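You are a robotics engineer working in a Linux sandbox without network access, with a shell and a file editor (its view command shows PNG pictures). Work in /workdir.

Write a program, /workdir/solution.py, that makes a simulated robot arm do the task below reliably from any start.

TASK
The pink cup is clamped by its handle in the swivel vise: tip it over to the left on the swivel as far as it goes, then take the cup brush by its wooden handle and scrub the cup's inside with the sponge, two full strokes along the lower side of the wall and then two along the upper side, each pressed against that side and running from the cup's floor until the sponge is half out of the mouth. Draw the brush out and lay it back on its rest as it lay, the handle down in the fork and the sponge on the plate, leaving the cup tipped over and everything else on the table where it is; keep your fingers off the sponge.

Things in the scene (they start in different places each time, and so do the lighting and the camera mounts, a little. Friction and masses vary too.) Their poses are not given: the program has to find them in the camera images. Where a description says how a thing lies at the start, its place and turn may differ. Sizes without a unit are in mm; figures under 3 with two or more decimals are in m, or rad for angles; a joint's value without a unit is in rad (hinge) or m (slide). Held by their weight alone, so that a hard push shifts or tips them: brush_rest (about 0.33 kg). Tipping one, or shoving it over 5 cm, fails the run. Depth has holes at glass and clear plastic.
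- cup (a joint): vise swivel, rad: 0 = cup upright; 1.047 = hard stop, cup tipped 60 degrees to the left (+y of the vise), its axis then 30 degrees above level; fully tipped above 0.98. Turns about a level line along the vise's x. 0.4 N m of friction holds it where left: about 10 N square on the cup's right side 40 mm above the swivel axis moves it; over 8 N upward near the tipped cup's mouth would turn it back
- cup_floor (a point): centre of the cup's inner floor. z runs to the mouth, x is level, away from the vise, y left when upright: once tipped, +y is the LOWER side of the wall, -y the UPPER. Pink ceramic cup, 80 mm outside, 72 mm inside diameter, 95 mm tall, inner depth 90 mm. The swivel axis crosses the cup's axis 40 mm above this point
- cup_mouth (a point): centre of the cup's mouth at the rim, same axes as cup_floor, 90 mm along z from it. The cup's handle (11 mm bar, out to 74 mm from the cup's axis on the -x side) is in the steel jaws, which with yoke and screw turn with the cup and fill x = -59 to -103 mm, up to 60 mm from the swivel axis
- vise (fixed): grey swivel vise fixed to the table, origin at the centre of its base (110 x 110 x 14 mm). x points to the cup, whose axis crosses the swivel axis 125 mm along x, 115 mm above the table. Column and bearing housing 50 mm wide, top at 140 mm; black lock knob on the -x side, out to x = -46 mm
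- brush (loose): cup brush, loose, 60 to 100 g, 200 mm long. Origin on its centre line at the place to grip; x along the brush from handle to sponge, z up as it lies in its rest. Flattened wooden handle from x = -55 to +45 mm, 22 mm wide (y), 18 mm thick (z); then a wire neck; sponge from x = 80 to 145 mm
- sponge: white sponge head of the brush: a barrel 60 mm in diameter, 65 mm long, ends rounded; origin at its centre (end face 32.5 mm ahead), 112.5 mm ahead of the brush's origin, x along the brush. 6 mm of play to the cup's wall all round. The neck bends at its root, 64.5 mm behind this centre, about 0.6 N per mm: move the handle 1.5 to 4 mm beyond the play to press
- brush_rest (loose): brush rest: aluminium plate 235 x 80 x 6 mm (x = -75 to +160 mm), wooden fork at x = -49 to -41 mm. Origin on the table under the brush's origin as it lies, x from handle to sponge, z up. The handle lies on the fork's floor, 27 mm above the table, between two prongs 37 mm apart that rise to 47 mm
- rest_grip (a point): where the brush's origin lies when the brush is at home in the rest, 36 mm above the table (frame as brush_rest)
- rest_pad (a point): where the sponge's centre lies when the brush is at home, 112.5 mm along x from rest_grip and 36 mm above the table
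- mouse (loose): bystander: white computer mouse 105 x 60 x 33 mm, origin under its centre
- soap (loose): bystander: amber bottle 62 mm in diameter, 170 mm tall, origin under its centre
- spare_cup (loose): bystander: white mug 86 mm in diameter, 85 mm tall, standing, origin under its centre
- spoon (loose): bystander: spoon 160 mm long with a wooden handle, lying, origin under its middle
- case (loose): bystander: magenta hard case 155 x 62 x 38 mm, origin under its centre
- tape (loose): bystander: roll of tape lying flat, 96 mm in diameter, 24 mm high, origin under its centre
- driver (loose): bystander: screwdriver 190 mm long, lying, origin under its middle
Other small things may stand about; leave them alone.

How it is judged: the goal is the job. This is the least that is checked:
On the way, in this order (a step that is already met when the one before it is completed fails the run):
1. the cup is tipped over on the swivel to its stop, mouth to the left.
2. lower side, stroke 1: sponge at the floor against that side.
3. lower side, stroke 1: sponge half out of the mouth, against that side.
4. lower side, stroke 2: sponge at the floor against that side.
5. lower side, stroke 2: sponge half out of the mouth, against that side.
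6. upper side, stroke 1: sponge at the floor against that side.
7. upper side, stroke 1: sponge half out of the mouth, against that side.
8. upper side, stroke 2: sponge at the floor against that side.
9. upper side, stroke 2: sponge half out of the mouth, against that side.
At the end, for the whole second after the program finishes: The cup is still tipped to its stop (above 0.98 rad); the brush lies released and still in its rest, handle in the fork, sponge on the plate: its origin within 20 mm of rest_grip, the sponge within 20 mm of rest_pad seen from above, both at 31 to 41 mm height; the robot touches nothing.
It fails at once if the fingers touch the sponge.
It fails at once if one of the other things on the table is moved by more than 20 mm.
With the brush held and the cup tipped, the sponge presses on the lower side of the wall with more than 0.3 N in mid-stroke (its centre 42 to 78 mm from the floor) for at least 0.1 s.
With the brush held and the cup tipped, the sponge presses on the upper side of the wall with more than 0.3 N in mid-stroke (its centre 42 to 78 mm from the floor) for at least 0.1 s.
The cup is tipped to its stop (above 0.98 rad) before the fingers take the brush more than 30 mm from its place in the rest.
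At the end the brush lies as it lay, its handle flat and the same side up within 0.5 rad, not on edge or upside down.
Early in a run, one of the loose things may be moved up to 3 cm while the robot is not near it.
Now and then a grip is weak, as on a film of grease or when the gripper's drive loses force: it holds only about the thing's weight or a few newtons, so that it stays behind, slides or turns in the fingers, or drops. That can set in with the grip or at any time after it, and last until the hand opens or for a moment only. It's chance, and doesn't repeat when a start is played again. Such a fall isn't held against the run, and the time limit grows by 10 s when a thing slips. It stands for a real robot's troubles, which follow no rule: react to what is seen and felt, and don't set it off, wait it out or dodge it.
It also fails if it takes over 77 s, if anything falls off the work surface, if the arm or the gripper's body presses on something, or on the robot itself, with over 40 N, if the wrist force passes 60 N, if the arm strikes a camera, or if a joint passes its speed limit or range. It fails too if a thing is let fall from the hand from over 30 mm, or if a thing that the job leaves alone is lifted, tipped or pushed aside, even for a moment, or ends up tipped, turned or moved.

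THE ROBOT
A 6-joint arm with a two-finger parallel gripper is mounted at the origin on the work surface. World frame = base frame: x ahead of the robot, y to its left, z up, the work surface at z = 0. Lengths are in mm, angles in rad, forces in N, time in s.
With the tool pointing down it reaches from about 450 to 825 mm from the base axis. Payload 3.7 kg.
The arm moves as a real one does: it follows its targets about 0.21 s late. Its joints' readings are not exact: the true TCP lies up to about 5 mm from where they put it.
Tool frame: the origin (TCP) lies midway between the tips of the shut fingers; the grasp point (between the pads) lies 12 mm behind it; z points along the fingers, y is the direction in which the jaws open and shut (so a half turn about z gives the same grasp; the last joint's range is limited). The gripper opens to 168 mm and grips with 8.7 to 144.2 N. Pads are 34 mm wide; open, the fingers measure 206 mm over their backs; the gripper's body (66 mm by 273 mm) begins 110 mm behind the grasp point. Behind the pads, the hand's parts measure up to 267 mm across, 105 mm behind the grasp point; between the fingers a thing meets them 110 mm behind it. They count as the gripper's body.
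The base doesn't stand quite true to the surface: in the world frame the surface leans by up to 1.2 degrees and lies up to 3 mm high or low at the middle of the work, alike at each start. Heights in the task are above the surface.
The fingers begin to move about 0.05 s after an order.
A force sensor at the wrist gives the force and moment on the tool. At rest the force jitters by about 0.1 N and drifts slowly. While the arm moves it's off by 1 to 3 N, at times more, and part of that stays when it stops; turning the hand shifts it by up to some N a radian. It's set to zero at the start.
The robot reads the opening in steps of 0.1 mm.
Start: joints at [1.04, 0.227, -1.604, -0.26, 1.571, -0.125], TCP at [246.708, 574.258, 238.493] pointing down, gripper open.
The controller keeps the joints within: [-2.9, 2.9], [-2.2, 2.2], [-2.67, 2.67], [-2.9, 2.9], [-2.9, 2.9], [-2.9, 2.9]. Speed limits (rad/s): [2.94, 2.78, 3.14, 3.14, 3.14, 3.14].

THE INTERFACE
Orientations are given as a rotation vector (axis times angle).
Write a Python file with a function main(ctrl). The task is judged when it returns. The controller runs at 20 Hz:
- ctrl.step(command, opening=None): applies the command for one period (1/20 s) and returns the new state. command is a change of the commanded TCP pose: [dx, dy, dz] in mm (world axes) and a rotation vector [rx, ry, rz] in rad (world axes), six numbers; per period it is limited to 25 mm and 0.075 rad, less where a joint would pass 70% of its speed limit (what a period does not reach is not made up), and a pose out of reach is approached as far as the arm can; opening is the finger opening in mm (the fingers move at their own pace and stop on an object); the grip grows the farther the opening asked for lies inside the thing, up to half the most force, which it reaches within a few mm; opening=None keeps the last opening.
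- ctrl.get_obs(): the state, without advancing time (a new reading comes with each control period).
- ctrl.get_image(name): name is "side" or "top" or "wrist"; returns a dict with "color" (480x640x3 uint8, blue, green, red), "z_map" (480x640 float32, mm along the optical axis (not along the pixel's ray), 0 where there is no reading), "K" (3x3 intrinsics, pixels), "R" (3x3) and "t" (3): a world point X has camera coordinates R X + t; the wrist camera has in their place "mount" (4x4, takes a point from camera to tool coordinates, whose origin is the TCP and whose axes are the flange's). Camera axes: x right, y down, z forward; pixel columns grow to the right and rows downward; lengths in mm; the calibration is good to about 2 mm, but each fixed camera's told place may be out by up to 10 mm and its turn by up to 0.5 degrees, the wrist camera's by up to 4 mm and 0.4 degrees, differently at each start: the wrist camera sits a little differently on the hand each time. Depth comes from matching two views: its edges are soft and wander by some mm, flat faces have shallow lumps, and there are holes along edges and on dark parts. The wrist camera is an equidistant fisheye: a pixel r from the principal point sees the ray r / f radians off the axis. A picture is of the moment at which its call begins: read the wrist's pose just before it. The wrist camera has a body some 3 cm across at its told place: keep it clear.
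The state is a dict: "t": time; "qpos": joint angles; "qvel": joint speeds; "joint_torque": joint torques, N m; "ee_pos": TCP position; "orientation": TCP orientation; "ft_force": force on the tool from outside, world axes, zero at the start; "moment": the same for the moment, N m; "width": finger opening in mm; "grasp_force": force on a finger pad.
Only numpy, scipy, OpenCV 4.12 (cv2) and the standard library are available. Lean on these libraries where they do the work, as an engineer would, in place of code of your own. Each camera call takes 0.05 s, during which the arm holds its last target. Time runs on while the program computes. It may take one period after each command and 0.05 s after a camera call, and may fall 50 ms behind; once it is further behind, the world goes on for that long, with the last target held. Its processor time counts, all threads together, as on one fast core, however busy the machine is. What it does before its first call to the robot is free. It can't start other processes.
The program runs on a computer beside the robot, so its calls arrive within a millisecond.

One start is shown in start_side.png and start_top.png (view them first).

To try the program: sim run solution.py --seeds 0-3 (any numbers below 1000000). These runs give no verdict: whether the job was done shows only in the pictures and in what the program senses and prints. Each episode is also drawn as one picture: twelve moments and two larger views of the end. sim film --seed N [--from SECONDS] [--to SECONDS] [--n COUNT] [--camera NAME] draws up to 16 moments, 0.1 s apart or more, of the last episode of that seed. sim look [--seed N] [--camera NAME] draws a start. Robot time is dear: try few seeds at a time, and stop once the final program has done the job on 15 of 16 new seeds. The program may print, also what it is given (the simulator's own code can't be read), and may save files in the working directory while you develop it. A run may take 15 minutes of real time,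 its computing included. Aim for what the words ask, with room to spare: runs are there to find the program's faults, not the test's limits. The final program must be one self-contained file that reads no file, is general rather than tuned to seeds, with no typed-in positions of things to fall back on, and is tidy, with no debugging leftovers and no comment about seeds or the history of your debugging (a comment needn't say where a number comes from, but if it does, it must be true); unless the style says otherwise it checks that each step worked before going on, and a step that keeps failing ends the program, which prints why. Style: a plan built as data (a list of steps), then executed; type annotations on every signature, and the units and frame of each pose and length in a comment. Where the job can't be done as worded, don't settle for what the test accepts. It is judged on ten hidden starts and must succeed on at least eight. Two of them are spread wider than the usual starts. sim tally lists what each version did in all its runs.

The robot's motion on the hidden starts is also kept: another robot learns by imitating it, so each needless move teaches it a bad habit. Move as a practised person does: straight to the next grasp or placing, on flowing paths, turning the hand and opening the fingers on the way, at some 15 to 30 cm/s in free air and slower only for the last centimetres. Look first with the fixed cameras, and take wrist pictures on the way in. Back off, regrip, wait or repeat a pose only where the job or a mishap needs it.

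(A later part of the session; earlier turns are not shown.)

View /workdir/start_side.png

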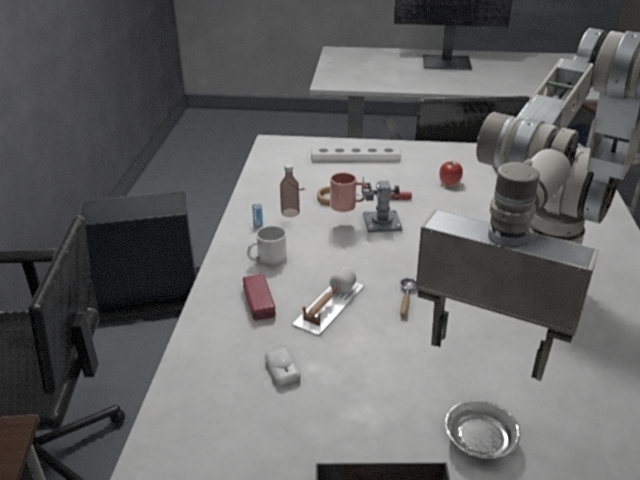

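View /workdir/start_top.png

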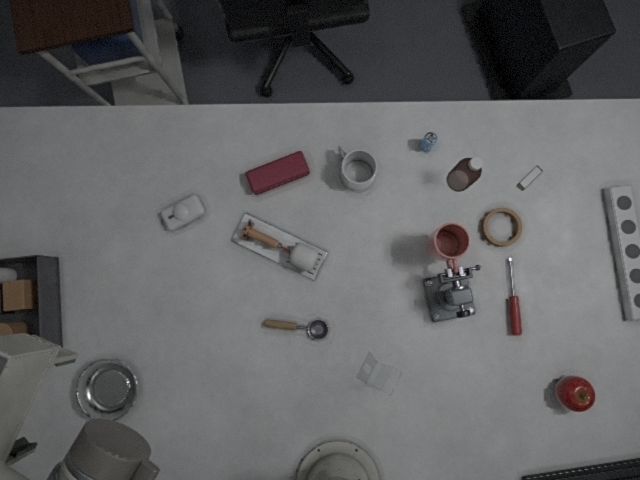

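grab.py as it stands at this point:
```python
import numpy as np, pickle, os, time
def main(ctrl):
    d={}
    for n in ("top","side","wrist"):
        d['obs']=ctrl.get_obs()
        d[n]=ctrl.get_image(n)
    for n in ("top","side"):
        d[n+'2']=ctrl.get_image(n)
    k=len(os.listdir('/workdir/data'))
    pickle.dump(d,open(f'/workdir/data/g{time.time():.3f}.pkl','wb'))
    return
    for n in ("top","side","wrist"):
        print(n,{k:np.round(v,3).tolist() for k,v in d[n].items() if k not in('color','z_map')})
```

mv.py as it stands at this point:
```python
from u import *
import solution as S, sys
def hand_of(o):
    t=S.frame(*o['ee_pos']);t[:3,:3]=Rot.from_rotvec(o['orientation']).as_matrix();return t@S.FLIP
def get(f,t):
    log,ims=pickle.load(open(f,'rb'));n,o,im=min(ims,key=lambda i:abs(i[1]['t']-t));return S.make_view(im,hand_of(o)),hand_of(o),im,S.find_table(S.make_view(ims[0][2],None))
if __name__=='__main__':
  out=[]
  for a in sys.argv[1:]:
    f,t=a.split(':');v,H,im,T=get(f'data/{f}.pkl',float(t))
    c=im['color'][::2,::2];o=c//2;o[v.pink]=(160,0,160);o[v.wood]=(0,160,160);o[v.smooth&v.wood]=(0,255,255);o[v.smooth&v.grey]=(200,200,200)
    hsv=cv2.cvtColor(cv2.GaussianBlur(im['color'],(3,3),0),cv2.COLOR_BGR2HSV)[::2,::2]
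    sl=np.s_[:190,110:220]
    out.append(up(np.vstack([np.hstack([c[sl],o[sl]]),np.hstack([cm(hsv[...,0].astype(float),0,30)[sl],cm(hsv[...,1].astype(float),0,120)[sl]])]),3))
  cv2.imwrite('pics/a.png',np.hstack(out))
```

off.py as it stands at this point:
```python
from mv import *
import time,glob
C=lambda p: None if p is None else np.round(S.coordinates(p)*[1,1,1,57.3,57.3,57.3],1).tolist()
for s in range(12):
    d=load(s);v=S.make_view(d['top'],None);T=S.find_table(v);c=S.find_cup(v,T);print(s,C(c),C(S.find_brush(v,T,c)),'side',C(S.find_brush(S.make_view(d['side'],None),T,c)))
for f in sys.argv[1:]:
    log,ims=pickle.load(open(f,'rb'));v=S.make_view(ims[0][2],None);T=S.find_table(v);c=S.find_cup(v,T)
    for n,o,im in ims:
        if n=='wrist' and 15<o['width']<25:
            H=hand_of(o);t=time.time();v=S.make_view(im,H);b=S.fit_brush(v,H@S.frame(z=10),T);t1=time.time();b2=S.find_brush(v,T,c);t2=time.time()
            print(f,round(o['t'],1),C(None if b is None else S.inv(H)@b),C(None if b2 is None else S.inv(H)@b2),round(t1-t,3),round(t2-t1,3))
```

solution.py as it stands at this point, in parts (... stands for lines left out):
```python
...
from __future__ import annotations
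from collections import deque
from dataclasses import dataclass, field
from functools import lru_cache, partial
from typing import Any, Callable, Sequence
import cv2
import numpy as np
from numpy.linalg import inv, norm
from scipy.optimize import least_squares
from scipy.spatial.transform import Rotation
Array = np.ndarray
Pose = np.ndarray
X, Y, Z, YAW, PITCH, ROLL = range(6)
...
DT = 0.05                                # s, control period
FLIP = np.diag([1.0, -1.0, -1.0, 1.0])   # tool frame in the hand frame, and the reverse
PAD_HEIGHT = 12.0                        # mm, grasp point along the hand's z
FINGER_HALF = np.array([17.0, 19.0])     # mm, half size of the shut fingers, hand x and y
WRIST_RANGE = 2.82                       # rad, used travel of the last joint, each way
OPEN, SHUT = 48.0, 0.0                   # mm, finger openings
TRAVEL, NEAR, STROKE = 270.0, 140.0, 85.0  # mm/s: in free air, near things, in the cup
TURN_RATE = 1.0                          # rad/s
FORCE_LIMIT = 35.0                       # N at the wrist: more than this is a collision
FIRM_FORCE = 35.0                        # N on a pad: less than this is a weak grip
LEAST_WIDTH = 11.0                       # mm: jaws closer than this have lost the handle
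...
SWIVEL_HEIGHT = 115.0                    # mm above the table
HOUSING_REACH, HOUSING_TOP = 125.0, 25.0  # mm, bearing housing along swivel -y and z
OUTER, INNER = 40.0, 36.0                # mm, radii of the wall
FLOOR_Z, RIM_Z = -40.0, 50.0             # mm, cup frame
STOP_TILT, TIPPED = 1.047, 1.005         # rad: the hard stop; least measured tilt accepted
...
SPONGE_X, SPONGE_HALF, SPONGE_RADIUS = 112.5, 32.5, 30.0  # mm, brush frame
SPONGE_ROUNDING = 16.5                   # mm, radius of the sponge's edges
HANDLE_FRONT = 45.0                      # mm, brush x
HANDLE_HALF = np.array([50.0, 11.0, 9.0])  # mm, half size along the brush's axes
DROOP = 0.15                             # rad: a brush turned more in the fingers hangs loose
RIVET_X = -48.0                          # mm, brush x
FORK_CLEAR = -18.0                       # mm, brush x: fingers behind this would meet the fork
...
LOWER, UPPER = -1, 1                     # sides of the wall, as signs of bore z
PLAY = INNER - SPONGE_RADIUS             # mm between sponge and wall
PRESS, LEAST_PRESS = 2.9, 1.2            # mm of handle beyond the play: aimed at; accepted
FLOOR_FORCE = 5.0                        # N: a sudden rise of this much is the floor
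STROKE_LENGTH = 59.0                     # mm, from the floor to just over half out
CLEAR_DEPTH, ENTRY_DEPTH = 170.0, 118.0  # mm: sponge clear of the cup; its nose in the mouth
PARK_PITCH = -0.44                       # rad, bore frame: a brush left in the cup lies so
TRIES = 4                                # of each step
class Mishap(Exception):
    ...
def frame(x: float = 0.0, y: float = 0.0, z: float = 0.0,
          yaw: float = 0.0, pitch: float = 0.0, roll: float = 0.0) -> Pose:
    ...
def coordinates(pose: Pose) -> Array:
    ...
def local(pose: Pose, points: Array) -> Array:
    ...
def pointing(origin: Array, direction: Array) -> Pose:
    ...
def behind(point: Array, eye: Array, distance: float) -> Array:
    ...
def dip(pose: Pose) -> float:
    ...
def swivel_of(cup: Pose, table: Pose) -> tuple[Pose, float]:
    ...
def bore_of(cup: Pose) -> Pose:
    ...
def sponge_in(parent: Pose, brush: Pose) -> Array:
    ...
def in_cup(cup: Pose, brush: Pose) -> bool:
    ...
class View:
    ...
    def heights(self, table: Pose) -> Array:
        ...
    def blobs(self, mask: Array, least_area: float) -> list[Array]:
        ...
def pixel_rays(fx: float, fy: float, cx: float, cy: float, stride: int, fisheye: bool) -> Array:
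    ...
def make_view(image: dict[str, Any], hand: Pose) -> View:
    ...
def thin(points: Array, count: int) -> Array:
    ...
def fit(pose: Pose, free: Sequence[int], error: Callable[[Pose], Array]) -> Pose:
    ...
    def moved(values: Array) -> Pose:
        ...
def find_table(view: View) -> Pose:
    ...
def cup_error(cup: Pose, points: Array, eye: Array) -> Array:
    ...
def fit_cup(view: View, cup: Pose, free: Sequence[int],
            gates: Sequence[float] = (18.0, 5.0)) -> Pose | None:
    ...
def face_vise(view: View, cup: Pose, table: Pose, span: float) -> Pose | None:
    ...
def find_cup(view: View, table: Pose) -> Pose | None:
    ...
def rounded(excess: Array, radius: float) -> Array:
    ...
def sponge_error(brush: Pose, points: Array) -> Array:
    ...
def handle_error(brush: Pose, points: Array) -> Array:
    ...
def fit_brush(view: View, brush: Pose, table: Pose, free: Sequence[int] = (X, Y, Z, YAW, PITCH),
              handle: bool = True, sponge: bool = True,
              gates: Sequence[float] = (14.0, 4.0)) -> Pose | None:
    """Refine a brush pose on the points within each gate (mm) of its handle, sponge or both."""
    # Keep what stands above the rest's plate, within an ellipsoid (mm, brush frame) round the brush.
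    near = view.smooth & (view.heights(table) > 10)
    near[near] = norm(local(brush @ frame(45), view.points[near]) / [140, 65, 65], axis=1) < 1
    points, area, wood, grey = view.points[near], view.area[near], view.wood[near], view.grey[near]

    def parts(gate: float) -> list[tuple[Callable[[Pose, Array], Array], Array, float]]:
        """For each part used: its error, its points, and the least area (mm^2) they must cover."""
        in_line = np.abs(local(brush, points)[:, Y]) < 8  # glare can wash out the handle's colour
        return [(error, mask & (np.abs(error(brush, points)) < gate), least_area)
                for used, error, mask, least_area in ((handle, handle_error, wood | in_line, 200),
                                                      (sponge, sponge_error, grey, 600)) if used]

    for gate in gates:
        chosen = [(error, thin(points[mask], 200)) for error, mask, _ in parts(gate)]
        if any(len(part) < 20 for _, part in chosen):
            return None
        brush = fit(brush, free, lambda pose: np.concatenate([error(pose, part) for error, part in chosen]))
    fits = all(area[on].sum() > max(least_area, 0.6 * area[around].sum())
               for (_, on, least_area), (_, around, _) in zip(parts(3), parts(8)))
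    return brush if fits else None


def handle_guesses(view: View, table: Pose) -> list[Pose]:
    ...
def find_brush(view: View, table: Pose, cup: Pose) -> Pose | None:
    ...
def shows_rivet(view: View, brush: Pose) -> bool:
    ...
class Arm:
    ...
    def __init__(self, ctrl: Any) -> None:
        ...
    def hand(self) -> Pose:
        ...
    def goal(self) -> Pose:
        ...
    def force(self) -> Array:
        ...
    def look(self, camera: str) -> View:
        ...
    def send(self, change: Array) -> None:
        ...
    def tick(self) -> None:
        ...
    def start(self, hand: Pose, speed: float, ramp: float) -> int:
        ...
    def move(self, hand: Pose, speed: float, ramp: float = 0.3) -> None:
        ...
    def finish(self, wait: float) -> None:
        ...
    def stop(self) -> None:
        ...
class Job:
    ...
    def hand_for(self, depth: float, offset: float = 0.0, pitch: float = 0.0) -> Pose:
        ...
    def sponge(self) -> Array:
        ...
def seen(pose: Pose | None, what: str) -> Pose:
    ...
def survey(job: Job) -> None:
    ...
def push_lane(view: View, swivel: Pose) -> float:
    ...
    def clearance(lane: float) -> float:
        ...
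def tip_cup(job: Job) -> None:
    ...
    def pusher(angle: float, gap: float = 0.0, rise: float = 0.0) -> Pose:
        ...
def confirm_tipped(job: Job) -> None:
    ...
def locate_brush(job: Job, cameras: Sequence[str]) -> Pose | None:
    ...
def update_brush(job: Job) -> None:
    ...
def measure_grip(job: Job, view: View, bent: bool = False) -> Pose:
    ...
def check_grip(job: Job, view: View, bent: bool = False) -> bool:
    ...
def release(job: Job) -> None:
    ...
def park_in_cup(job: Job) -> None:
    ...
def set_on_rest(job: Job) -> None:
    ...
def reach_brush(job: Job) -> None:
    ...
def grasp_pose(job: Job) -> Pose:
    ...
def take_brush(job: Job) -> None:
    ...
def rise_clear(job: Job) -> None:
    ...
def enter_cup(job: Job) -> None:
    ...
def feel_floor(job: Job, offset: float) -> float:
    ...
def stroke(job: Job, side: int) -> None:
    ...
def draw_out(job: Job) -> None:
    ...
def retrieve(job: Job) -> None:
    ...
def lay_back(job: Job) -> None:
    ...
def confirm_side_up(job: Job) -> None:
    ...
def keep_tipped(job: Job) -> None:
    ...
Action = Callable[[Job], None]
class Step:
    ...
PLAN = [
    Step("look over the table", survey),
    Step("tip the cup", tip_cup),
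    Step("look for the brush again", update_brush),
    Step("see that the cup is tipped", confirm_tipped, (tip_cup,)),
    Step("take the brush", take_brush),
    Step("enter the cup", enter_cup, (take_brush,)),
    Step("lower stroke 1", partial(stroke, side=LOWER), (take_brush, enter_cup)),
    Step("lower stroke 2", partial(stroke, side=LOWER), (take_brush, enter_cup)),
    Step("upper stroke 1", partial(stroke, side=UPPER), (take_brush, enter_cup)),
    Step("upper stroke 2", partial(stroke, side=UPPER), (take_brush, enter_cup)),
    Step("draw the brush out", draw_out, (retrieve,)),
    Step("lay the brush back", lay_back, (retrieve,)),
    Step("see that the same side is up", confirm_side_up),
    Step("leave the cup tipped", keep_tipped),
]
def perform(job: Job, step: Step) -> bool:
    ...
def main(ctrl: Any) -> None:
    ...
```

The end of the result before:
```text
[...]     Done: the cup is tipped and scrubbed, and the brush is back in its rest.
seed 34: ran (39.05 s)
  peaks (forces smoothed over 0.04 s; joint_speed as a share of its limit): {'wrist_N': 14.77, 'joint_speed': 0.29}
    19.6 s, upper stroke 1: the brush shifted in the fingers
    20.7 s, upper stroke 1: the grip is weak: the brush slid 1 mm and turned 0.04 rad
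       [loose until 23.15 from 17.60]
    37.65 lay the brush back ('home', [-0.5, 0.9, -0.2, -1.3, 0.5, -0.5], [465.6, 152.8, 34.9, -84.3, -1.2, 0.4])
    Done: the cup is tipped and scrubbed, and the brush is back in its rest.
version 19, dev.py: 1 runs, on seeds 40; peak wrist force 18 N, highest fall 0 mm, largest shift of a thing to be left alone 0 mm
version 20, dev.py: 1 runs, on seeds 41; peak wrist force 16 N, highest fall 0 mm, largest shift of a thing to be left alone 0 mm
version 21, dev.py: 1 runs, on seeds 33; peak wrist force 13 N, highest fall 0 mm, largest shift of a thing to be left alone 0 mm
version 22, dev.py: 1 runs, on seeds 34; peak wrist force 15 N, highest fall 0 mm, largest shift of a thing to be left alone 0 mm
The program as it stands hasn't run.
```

```bash
cd /workdir; sim run solution.py --seeds 1000-1007 2>&1 | grep -v "printed:" | cut -c1-170; sim run solution.py --seeds 1008-1015 2>&1 | grep -v "printed:"| cut -c1-170; sim tally | tail -2
```

```text
seed 1000: ran (27.75 s, 0.05 s of it while the program computed)
  peaks (forces smoothed over 0.04 s; joint_speed as a share of its limit): {'wrist_N': 19.1, 'joint_speed': 0.25}
    Done: the cup is tipped and scrubbed, and the brush is back in its rest.
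seed 1001: ran (29.1 s, 0.05 s of it while the program computed)
  peaks (forces smoothed over 0.04 s; joint_speed as a share of its limit): {'wrist_N': 17.21, 'joint_speed': 0.27}
    Done: the cup is tipped and scrubbed, and the brush is back in its rest.
seed 1002: ran (30.66 s, 0.06 s of it while the program computed)
  peaks (forces smoothed over 0.04 s; joint_speed as a share of its limit): {'wrist_N': 16.22, 'joint_speed': 0.36}
    14.5 s, lower stroke 1: the gripper has lost its force
    Done: the cup is tipped and scrubbed, and the brush is back in its rest.
seed 1003: ran (26.56 s, 0.06 s of it while the program computed)
  peaks (forces smoothed over 0.04 s; joint_speed as a share of its limit): {'wrist_N': 14.97, 'joint_speed': 0.3}
    Done: the cup is tipped and scrubbed, and the brush is back in its rest.
seed 1004: ran (27.45 s)
  peaks (forces smoothed over 0.04 s; joint_speed as a share of its limit): {'wrist_N': 17.07, 'joint_speed': 0.27}
    Done: the cup is tipped and scrubbed, and the brush is back in its rest.
seed 1005: ran (27.4 s)
  peaks (forces smoothed over 0.04 s; joint_speed as a share of its limit): {'wrist_N': 16.28, 'joint_speed': 0.38}
    Done: the cup is tipped and scrubbed, and the brush is back in its rest.
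seed 1006: ran (27.85 s)
  peaks (forces smoothed over 0.04 s; joint_speed as a share of its limit): {'wrist_N': 19.24, 'joint_speed': 0.21}
    Done: the cup is tipped and scrubbed, and the brush is back in its rest.
seed 1007: ran (27.75 s)
  peaks (forces smoothed over 0.04 s; joint_speed as a share of its limit): {'wrist_N': 15.57, 'joint_speed': 0.24}
    Done: the cup is tipped and scrubbed, and the brush is back in its rest.
seed 1000 drawn, picture: /workdir/pics/film_64_1000.png
seed 1001 drawn, picture: /workdir/pics/film_64_1001.png
seed 1002 drawn, picture: /workdir/pics/film_64_1002.png
seed 1003 drawn, picture: /workdir/pics/film_64_1003.png
seed 1004 drawn, picture: /workdir/pics/film_64_1004.png
seed 1005 drawn, picture: /workdir/pics/film_64_1005.png
seed 1006 drawn, picture: /workdir/pics/film_64_1006.png
seed 1007 drawn, picture: /workdir/pics/film_64_1007.png
8 run
seed 1008: ran (26.9 s, 0.05 s of it while the program computed)
  peaks (forces smoothed over 0.04 s; joint_speed as a share of its limit): {'wrist_N': 16.01, 'joint_speed': 0.32}
    Done: the cup is tipped and scrubbed, and the brush is back in its rest.
seed 1009: ran (31.31 s, 0.06 s of it while the program computed)
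  peaks (forces smoothed over 0.04 s; joint_speed as a share of its limit): {'wrist_N': 16.07, 'joint_speed': 0.24}
    0.0 s, look over the table: cannot see the brush
    Done: the cup is tipped and scrubbed, and the brush is back in its rest.
seed 1010: ran (26.61 s, 0.06 s of it while the program computed)
  peaks (forces smoothed over 0.04 s; joint_speed as a share of its limit): {'wrist_N': 16.14, 'joint_speed': 0.41}
    Done: the cup is tipped and scrubbed, and the brush is back in its rest.
seed 1011: ran (29.8 s)
  peaks (forces smoothed over 0.04 s; joint_speed as a share of its limit): {'wrist_N': 16.36, 'joint_speed': 0.21}
    Done: the cup is tipped and scrubbed, and the brush is back in its rest.
seed 1012: ran (27.45 s)
  peaks (forces smoothed over 0.04 s; joint_speed as a share of its limit): {'wrist_N': 15.71, 'joint_speed': 0.26}
    Done: the cup is tipped and scrubbed, and the brush is back in its rest.
seed 1013: ran (29.5 s)
  peaks (forces smoothed over 0.04 s; joint_speed as a share of its limit): {'wrist_N': 15.37, 'joint_speed': 0.23}
    Done: the cup is tipped and scrubbed, and the brush is back in its rest.
seed 1014: ran (30.3 s)
  peaks (forces smoothed over 0.04 s; joint_speed as a share of its limit): {'wrist_N': 17.1, 'joint_speed': 0.25}
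    Done: the cup is tipped and scrubbed, and the brush is back in its rest.
seed 1015: ran (28.5 s)
  peaks (forces smoothed over 0.04 s; joint_speed as a share of its limit): {'wrist_N': 20.62, 'joint_speed': 0.2}
    Done: the cup is tipped and scrubbed, and the brush is back in its rest.
seed 1008 drawn, picture: /workdir/pics/film_72_1008.png
seed 1009 drawn, picture: /workdir/pics/film_72_1009.png
seed 1010 drawn, picture: /workdir/pics/film_72_1010.png
seed 1011 drawn, picture: /workdir/pics/film_72_1011.png
seed 1012 drawn, picture: /workdir/pics/film_72_1012.png
seed 1013 drawn, picture: /workdir/pics/film_72_1013.png
seed 1014 drawn, picture: /workdir/pics/film_72_1014.png
seed 1015 drawn, picture: /workdir/pics/film_72_1015.png
8 run
version 22, dev.py: 1 runs, on seeds 34; peak wrist force 15 N, highest fall 0 mm, largest shift of a thing to be left alone 0 mm
version 23, solution.py as it stands: 16 runs, on seeds 1000-1015; peak wrist force 21 N, highest fall 0 mm, largest shift of a thing to be left alone 0 mm
```

```bash
cd /workdir; python3 -c "
import cv2,numpy as np,glob
fs=sorted(glob.glob('pics/film_*_10[01][0-9].png'),key=lambda f:f[-8:]);t=[]
for f in fs:
    a=cv2.imread(f)[675:];t.append(np.hstack([a[60:310,230:380],cv2.resize(a[90:340,720:1120],(320,250))]))
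cv2.imwrite('pics/b.png',np.vstack([np.hstack(t[i:i+4]) for i in range(0,16,4)]))"
sim run grab.py --seeds 1009 >/dev/null; mv data/g*.pkl data/s1009.pkl
cat > t12.py <<'E'
from mv import *
import glob
ims=[(f,pickle.load(open(f,'rb'))[k]) for f in sorted(glob.glob('data/s*.pkl')) for k in('top','top2')]
for f in sorted(glob.glob('data/[bcd]_*.pkl')): ims+=[(f,i[2]) for i in pickle.load(open(f,'rb'))[1] if i[0]=='top']
c=None
for f,im in ims:
    v=S.make_view(im,None);T=S.find_table(v);c2=S.find_cup(v,T);c=c if c2 is None else c2;b=S.find_brush(v,T,c)
    if b is None: print(f,'NONE',[S.coordinates(g).round(1).tolist() for g in S.handle_guesses(v,T)]);continue
    m=v.smooth&(v.heights(T)>10);P=v.points[m];A=v.area[m];r=[]
    for e,k in((S.handle_error,v.wood[m]|(abs(S.local(b,P)[:,1])<8)),(S.sponge_error,v.grey[m])):
        d=abs(e(b,P));r+=[A[k&(d<3)].sum().round(),(A[k&(d<3)].sum()/A[k&(d<8)].sum()).round(2)]
    print(f[5:],*r,end=' | ')
E
python3 t12.py
```

View /workdir/pics/b.png

```text
s0.pkl 531.0 0.65 2016.0 0.84 | s0.pkl 764.0 0.69 1780.0 0.81 | s1.pkl 858.0 0.62 1575.0 0.75 | s1.pkl 766.0 0.66 1549.0 0.81 | s10.pkl 793.0 0.66 1174.0 0.68 | s10.pkl 855.0 0.71 1286.0 0.72 | data/s1009.pkl NONE [[350.7, 77.9, 13.5, 1.8, -0.0, -0.0], [348.0, 90.9, 13.6, -1.4, 0.0, 0.0], [512.7, 331.4, 31.0, -1.9, -0.1, 0.0], [514.3, 337.2, 30.4, 1.3, 0.1, 0.0]]
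s1009.pkl 739.0 0.69 1581.0 0.78 | s11.pkl 783.0 0.7 1841.0 0.82 | data/s11.pkl NONE [[617.1, 158.6, 25.5, -1.8, -0.1, 0.0], [619.9, 169.9, 24.3, 1.3, 0.1, 0.0], [366.9, 52.3, 3.2, -1.7, -0.0, 0.0], [366.0, 45.3, 3.3, 1.4, 0.0, -0.0]]
s2.pkl 875.0 0.71 1527.0 0.76 | s2.pkl 811.0 0.65 1548.0 0.75 | s3.pkl 960.0 0.65 2022.0 0.85 | s3.pkl 837.0 0.64 1886.0 0.83 | s4.pkl 663.0 0.62 1760.0 0.81 | s4.pkl 632.0 0.64 1670.0 0.78 | s5.pkl 862.0 0.73 1856.0 0.86 | s5.pkl 882.0 0.75 1813.0 0.83 | s6.pkl 788.0 0.69 1936.0 0.84 | s6.pkl 724.0 0.63 1991.0 0.78 | s7.pkl 953.0 0.7 1631.0 0.74 | s7.pkl 978.0 0.78 1717.0 0.81 | s8.pkl 949.0 0.71 1715.0 0.8 | s8.pkl 967.0 0.74 1933.0 0.82 | s9.pkl 850.0 0.68 1768.0 0.77 | s9.pkl 785.0 0.69 1887.0 0.77 | b_20.pkl 962.0 0.66 1587.0 0.78 | b_20.pkl 737.0 0.74 1552.0 0.78 | b_21.pkl 785.0 0.69 1751.0 0.8 | b_21.pkl 866.0 0.75 1929.0 0.84 | b_22.pkl 693.0 0.66 1822.0 0.8 | b_22.pkl 835.0 0.72 1686.0 0.76 | b_23.pkl 791.0 0.77 1693.0 0.81 | b_23.pkl 702.0 0.68 1825.0 0.8 | b_24.pkl 654.0 0.63 1534.0 0.78 | b_24.pkl 780.0 0.72 1293.0 0.72 | b_25.pkl 932.0 0.71 1759.0 0.78 | b_25.pkl 856.0 0.69 1975.0 0.8 | b_26.pkl 861.0 0.68 1665.0 0.79 | b_26.pkl 971.0 0.74 1633.0 0.76 | b_27.pkl 1084.0 0.76 1518.0 0.72 | b_27.pkl 722.0 0.64 1522.0 0.71 | c_30.pkl 846.0 0.72 1937.0 0.84 | c_30.pkl 873.0 0.63 1739.0 0.78 | c_31.pkl 832.0 0.67 1976.0 0.81 | c_31.pkl 864.0 0.69 1495.0 0.79 | c_32.pkl 1078.0 0.77 1582.0 0.74 | c_32.pkl 844.0 0.71 1650.0 0.77 | c_33.pkl 900.0 0.64 1469.0 0.74 | c_33.pkl 892.0 0.7 1633.0 0.78 | c_34.pkl 897.0 0.77 1380.0 0.76 | c_34.pkl 827.0 0.76 1423.0 0.75 | c_35.pkl 992.0 0.76 1920.0 0.83 | c_35.pkl 775.0 0.66 2257.0 0.84 | d_40.pkl 823.0 0.69 2010.0 0.82 | d_40.pkl 934.0 0.7 1837.0 0.83 | d_41.pkl 677.0 0.65 1700.0 0.77 | d_41.pkl 733.0 0.65 1822.0 0.79 | d_42.pkl 939.0 0.66 2018.0 0.8 | d_42.pkl 944.0 0.7 1938.0 0.82 |
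```

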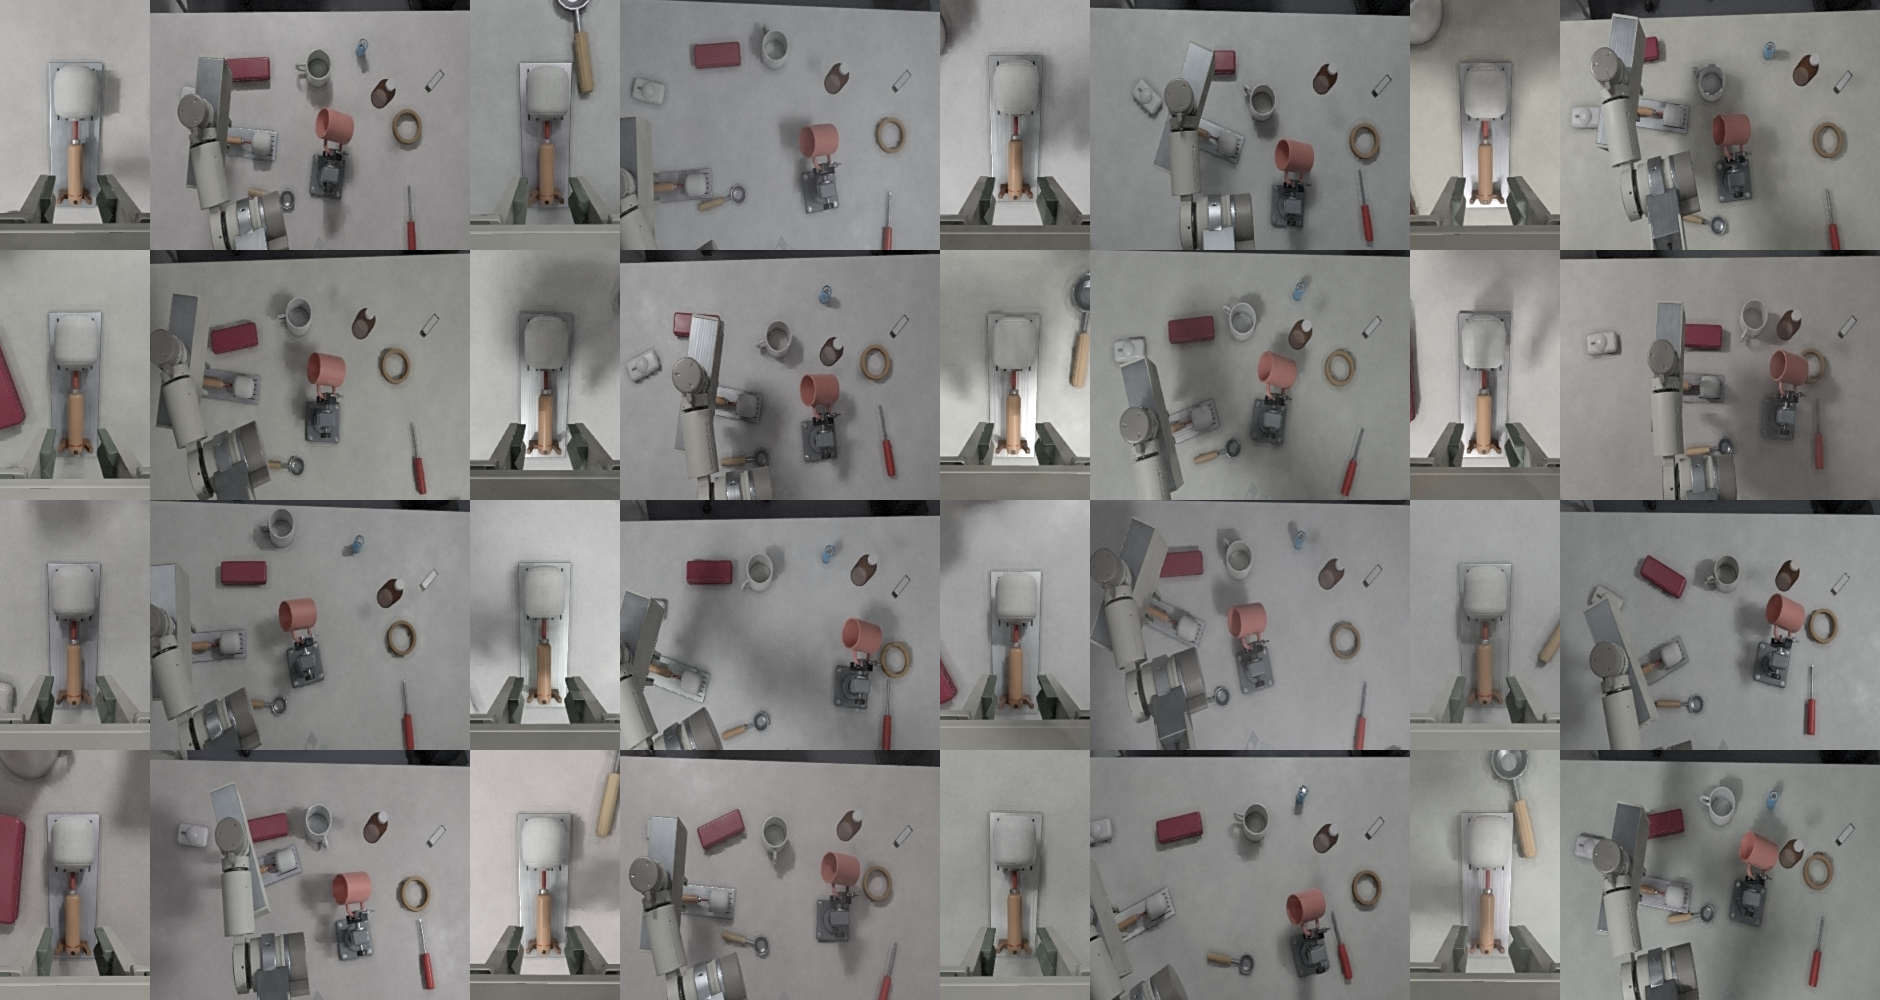

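```bash
cd /workdir; python3 - <<'E'
s=open('solution.py').read()
a='''    fits = all(area[on].sum() > max(least_area, 0.6 * area[around].sum())
               for (_, on, least_area), (_, around, _) in zip(parts(3), parts(8)))
'''
assert a in s
s=s.replace(a,'''    tolerance = max(3.0, 2 * np.sqrt(np.median(area)))  # mm: depth is coarser from afar
    fits = all(area[on].sum() > max(least_area, 0.55 * area[around].sum())
               for (_, on, least_area), (_, around, _) in zip(parts(tolerance), parts(2.7 * tolerance)))
''')
open('solution.py','w').write(s)
E
cat > t13.py <<'E'
from mv import *
import glob
ims=[(f,pickle.load(open(f,'rb'))[k],1) for f in sorted(glob.glob('data/s*.pkl')) for k in('top','top2')]
for f in sorted(glob.glob('data/[bcd]_*.pkl')): ims+=[(f,i[2],i[1]['t']<1) for i in pickle.load(open(f,'rb'))[1] if i[0]=='top']
R=[];H=[]
for f,im,first in ims:
    v=S.make_view(im,None);T=S.find_table(v)
    if first:
        c=S.find_cup(v,T);sw,_=S.swivel_of(c,T);p=S.local(sw,v.points[v.smooth]);H.append(((abs(p[:,2]-25)<6)&(abs(np.hypot(p[:,0],p[:,1])-125)<15)&(p[:,1]<0)).sum())
    b=S.find_brush(v,T,c)
    if b is None: print(f,'NONE');continue
    m=v.smooth&(v.heights(T)>10);P=v.points[m];A=v.area[m];r=[];t=4.7
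    for e,k in((S.handle_error,v.wood[m]|(abs(S.local(b,P)[:,1])<8)),(S.sponge_error,v.grey[m])):
        d=abs(e(b,P));r+=[A[k&(d<t)].sum(),A[k&(d<t)].sum()/A[k&(d<2.7*t)].sum()]
    g=max((g for g in S.handle_guesses(v,T) if np.linalg.norm(g[:3,3]-b[:3,3])<40),key=lambda g:g[:3,0]@b[:3,0])
    R.append(r+[g[:3,0]@b[:3,0],S.local(T,b[:3,3])[2]])
print(len(R),np.min(R,0),np.max(R,0),'housing',min(H))
# no false brush while it is held or hidden
for f in ['data/d_40.pkl']:
    pass
E
python3 t13.py; python3 off.py data/d_40.pkl | tail -9 | cut -c1-110
```

```text
60 [ 711.12    0.7  1519.03    0.82    0.98   31.64] [1271.32    0.9  2559.39    0.97    1.     35.55] housing 154
data/d_40.pkl 10.6 [0.8, 3.3, 10.4, -0.1, 0.3, 0.0] [0.9, 3.3, 10.5, -0.1, 0.3, 0.3] 0.021 0.019
data/d_40.pkl 12.2 [0.5, 3.3, 10.4, -0.1, 0.4, -0.0] [0.6, 3.2, 10.6, 0.0, 0.4, -0.1] 0.015 0.02
data/d_40.pkl 13.0 [0.8, 3.2, 10.5, -0.0, 0.3, -0.0] [0.6, 2.8, 10.5, 0.2, 0.4, 0.2] 0.019 0.019
data/d_40.pkl 15.4 [0.9, 3.3, 10.2, -0.0, -1.3, 0.0] [0.8, 3.3, 10.2, -0.0, -1.3, -0.1] 0.016 0.022
data/d_40.pkl 17.6 [0.7, 3.7, 10.4, -0.3, -1.3, 0.0] [0.5, 3.5, 10.3, -0.1, -1.3, -0.0] 0.018 0.02
data/d_40.pkl 19.8 [1.1, 3.1, 10.6, 0.2, 2.1, -0.0] [1.1, 3.6, 10.5, -0.1, 2.1, -0.1] 0.017 0.025
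data/d_40.pkl 21.9 [1.5, 3.5, 10.4, -0.2, 1.8, -0.0] [1.5, 3.3, 10.5, -0.0, 1.8, -0.1] 0.019 0.022
data/d_40.pkl 22.8 [0.4, 3.3, 10.4, 0.0, 0.3, -0.0] [0.4, 3.3, 10.4, 0.0, 0.3, 0.1] 0.016 0.019
data/d_40.pkl 23.8 [0.6, 3.4, 10.4, -0.1, 0.3, -0.0] [0.5, 3.2, 10.4, -0.0, 0.3, 0.1] 0.016 0.017
```

```bash
cd /workdir; for r in 2000-2007 2008-2015; do sim run solution.py --seeds $r 2>&1 | grep -vE "printed:|drawn" | cut -c1-150; done; sim tally | tail -1; python3 -c "
import cv2,numpy as np,glob
fs=sorted(glob.glob('pics/film_*_20[01][0-9].png'),key=lambda f:f[-8:]);t=[]
for f in fs:
    a=cv2.imread(f)[675:];t.append(np.hstack([a[60:310,230:380],cv2.resize(a[90:340,720:1120],(320,250))]))
cv2.imwrite('pics/b.png',np.vstack([np.hstack(t[i:i+4]) for i in range(0,16,4)]))
import ast
for n in ast.walk(ast.parse(open('solution.py').read())):
    if isinstance(n,ast.FunctionDef) and (n.returns is None or any(a.annotation is None and a.arg!='self' for a in n.args.args)): print('unannotated',n.name)
"; grep -nE "seed|open\(|debug" solution.py; wc -l solution.py
```

View /workdir/pics/b.png

```text
seed 2000: ran (29.25 s)
  peaks (forces smoothed over 0.04 s; joint_speed as a share of its limit): {'wrist_N': 15.72, 'joint_speed': 0.28}
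    Done: the cup is tipped and scrubbed, and the brush is back in its rest.
seed 2001: ran (30.95 s, 0.05 s of it while the program computed)
  peaks (forces smoothed over 0.04 s; joint_speed as a share of its limit): {'wrist_N': 16.54, 'joint_speed': 0.28}
    Done: the cup is tipped and scrubbed, and the brush is back in its rest.
seed 2002: ran (27.6 s, 0.05 s of it while the program computed)
  peaks (forces smoothed over 0.04 s; joint_speed as a share of its limit): {'wrist_N': 21.9, 'joint_speed': 0.25}
    Done: the cup is tipped and scrubbed, and the brush is back in its rest.
seed 2003: ran (27.5 s)
  peaks (forces smoothed over 0.04 s; joint_speed as a share of its limit): {'wrist_N': 15.95, 'joint_speed': 0.46}
    Done: the cup is tipped and scrubbed, and the brush is back in its rest.
seed 2004: ran (35.25 s)
  peaks (forces smoothed over 0.04 s; joint_speed as a share of its limit): {'wrist_N': 17.26, 'joint_speed': 0.22}
    11.8 s, take the brush: the brush slipped as it was lifted
    12.4 s, take the brush: the brush slipped out of the fingers
    Done: the cup is tipped and scrubbed, and the brush is back in its rest.
seed 2005: ran (29.95 s)
  peaks (forces smoothed over 0.04 s; joint_speed as a share of its limit): {'wrist_N': 17.03, 'joint_speed': 0.28}
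    Done: the cup is tipped and scrubbed, and the brush is back in its rest.
seed 2006: ran (28.55 s)
  peaks (forces smoothed over 0.04 s; joint_speed as a share of its limit): {'wrist_N': 16.97, 'joint_speed': 0.24}
    Done: the cup is tipped and scrubbed, and the brush is back in its rest.
seed 2007: ran (28.85 s)
  peaks (forces smoothed over 0.04 s; joint_speed as a share of its limit): {'wrist_N': 16.12, 'joint_speed': 0.4}
    Done: the cup is tipped and scrubbed, and the brush is back in its rest.
8 run
seed 2008: ran (28.8 s)
  peaks (forces smoothed over 0.04 s; joint_speed as a share of its limit): {'wrist_N': 21.94, 'joint_speed': 0.28}
    Done: the cup is tipped and scrubbed, and the brush is back in its rest.
seed 2009: ran (28.15 s)
  peaks (forces smoothed over 0.04 s; joint_speed as a share of its limit): {'wrist_N': 14.09, 'joint_speed': 0.36}
    Done: the cup is tipped and scrubbed, and the brush is back in its rest.
seed 2010: ran (28.25 s)
  peaks (forces smoothed over 0.04 s; joint_speed as a share of its limit): {'wrist_N': 18.83, 'joint_speed': 0.23}
    Done: the cup is tipped and scrubbed, and the brush is back in its rest.
seed 2011: ran (28.9 s)
  peaks (forces smoothed over 0.04 s; joint_speed as a share of its limit): {'wrist_N': 18.17, 'joint_speed': 0.24}
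    Done: the cup is tipped and scrubbed, and the brush is back in its rest.
seed 2012: ran (29.35 s)
  peaks (forces smoothed over 0.04 s; joint_speed as a share of its limit): {'wrist_N': 15.34, 'joint_speed': 0.24}
    Done: the cup is tipped and scrubbed, and the brush is back in its rest.
seed 2013: ran (29.6 s)
  peaks (forces smoothed over 0.04 s; joint_speed as a share of its limit): {'wrist_N': 16.66, 'joint_speed': 0.26}
    Done: the cup is tipped and scrubbed, and the brush is back in its rest.
seed 2014: ran (27.45 s)
  peaks (forces smoothed over 0.04 s; joint_speed as a share of its limit): {'wrist_N': 16.36, 'joint_speed': 0.26}
    Done: the cup is tipped and scrubbed, and the brush is back in its rest.
seed 2015: ran (34.2 s)
  peaks (forces smoothed over 0.04 s; joint_speed as a share of its limit): {'wrist_N': 16.36, 'joint_speed': 0.26}
    19.4 s, lower stroke 2: the brush shifted in the fingers
    Done: the cup is tipped and scrubbed, and the brush is back in its rest.
8 run
version 24, solution.py as it stands: 16 runs, on seeds 2000-2015; peak wrist force 22 N, highest fall 0 mm, largest shift of a thing to be left alone 0 mm
934 solution.py
```

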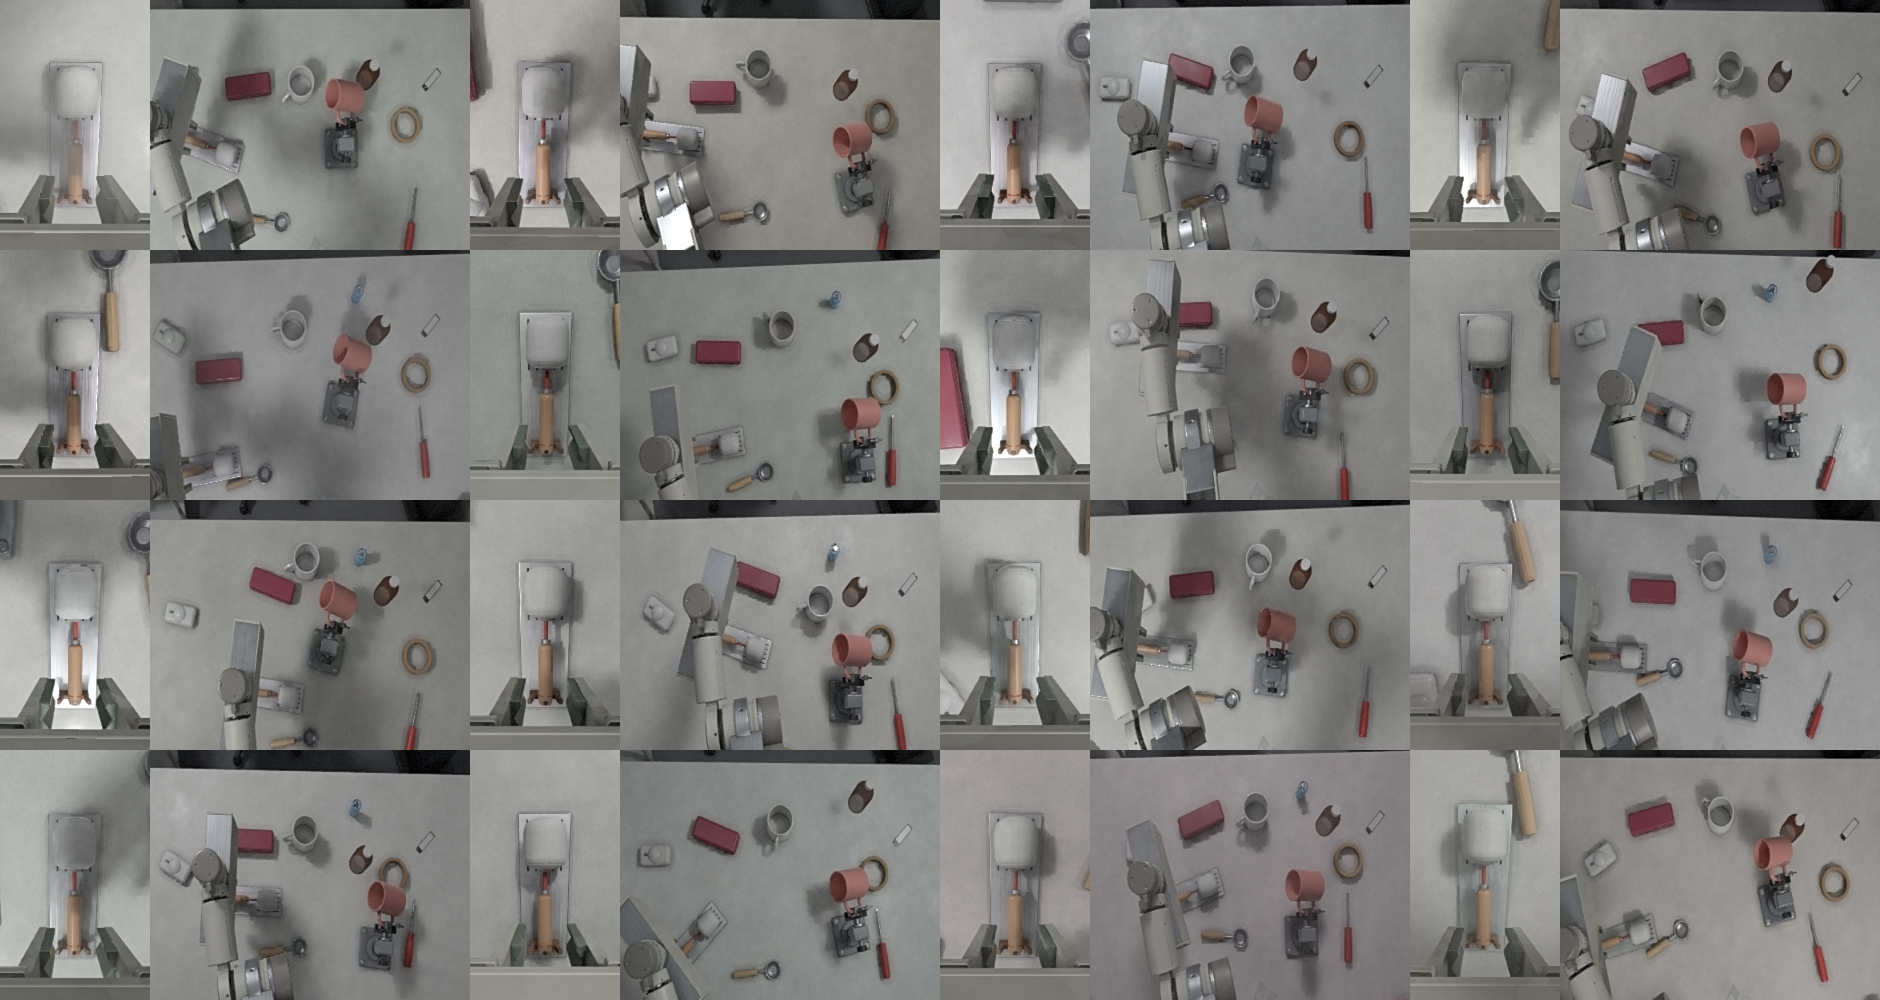

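```bash
cd /workdir; sim film --seed 2004 --from 11.2 --to 16.4 --n 12 --camera wrist; cp $(ls -t pics/part_*2004.png | head -1) pics/b.png
```

View /workdir/pics/b.png

```text
picture: /workdir/pics/part_1_2004.png
```

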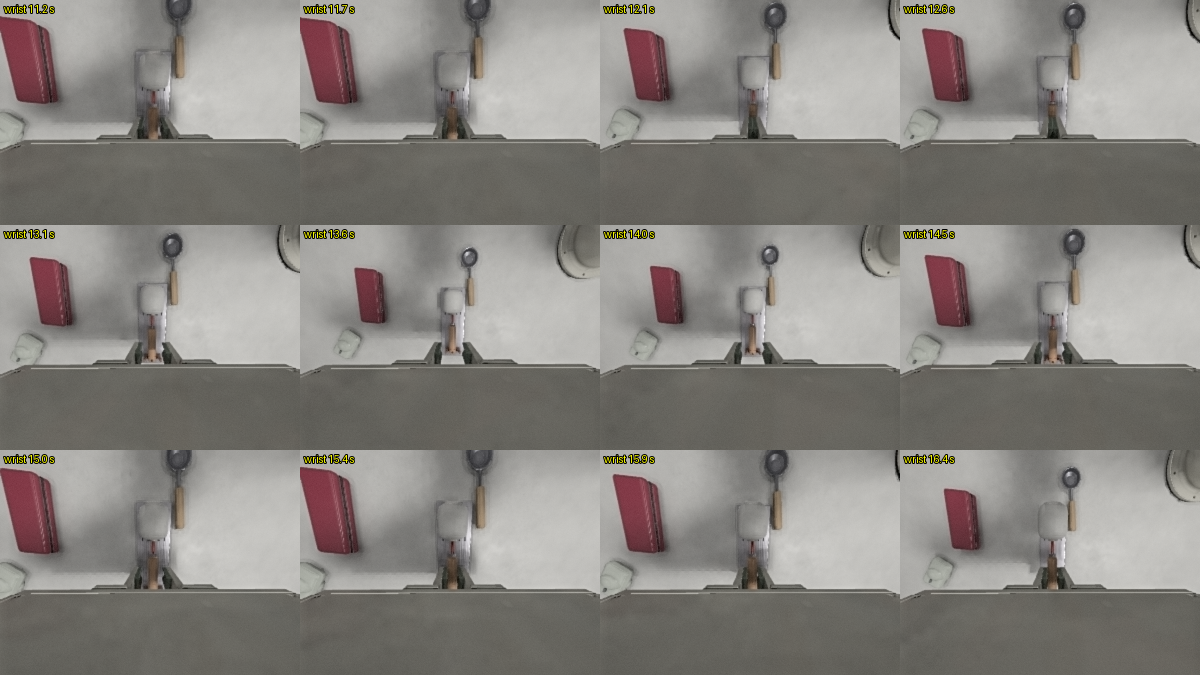

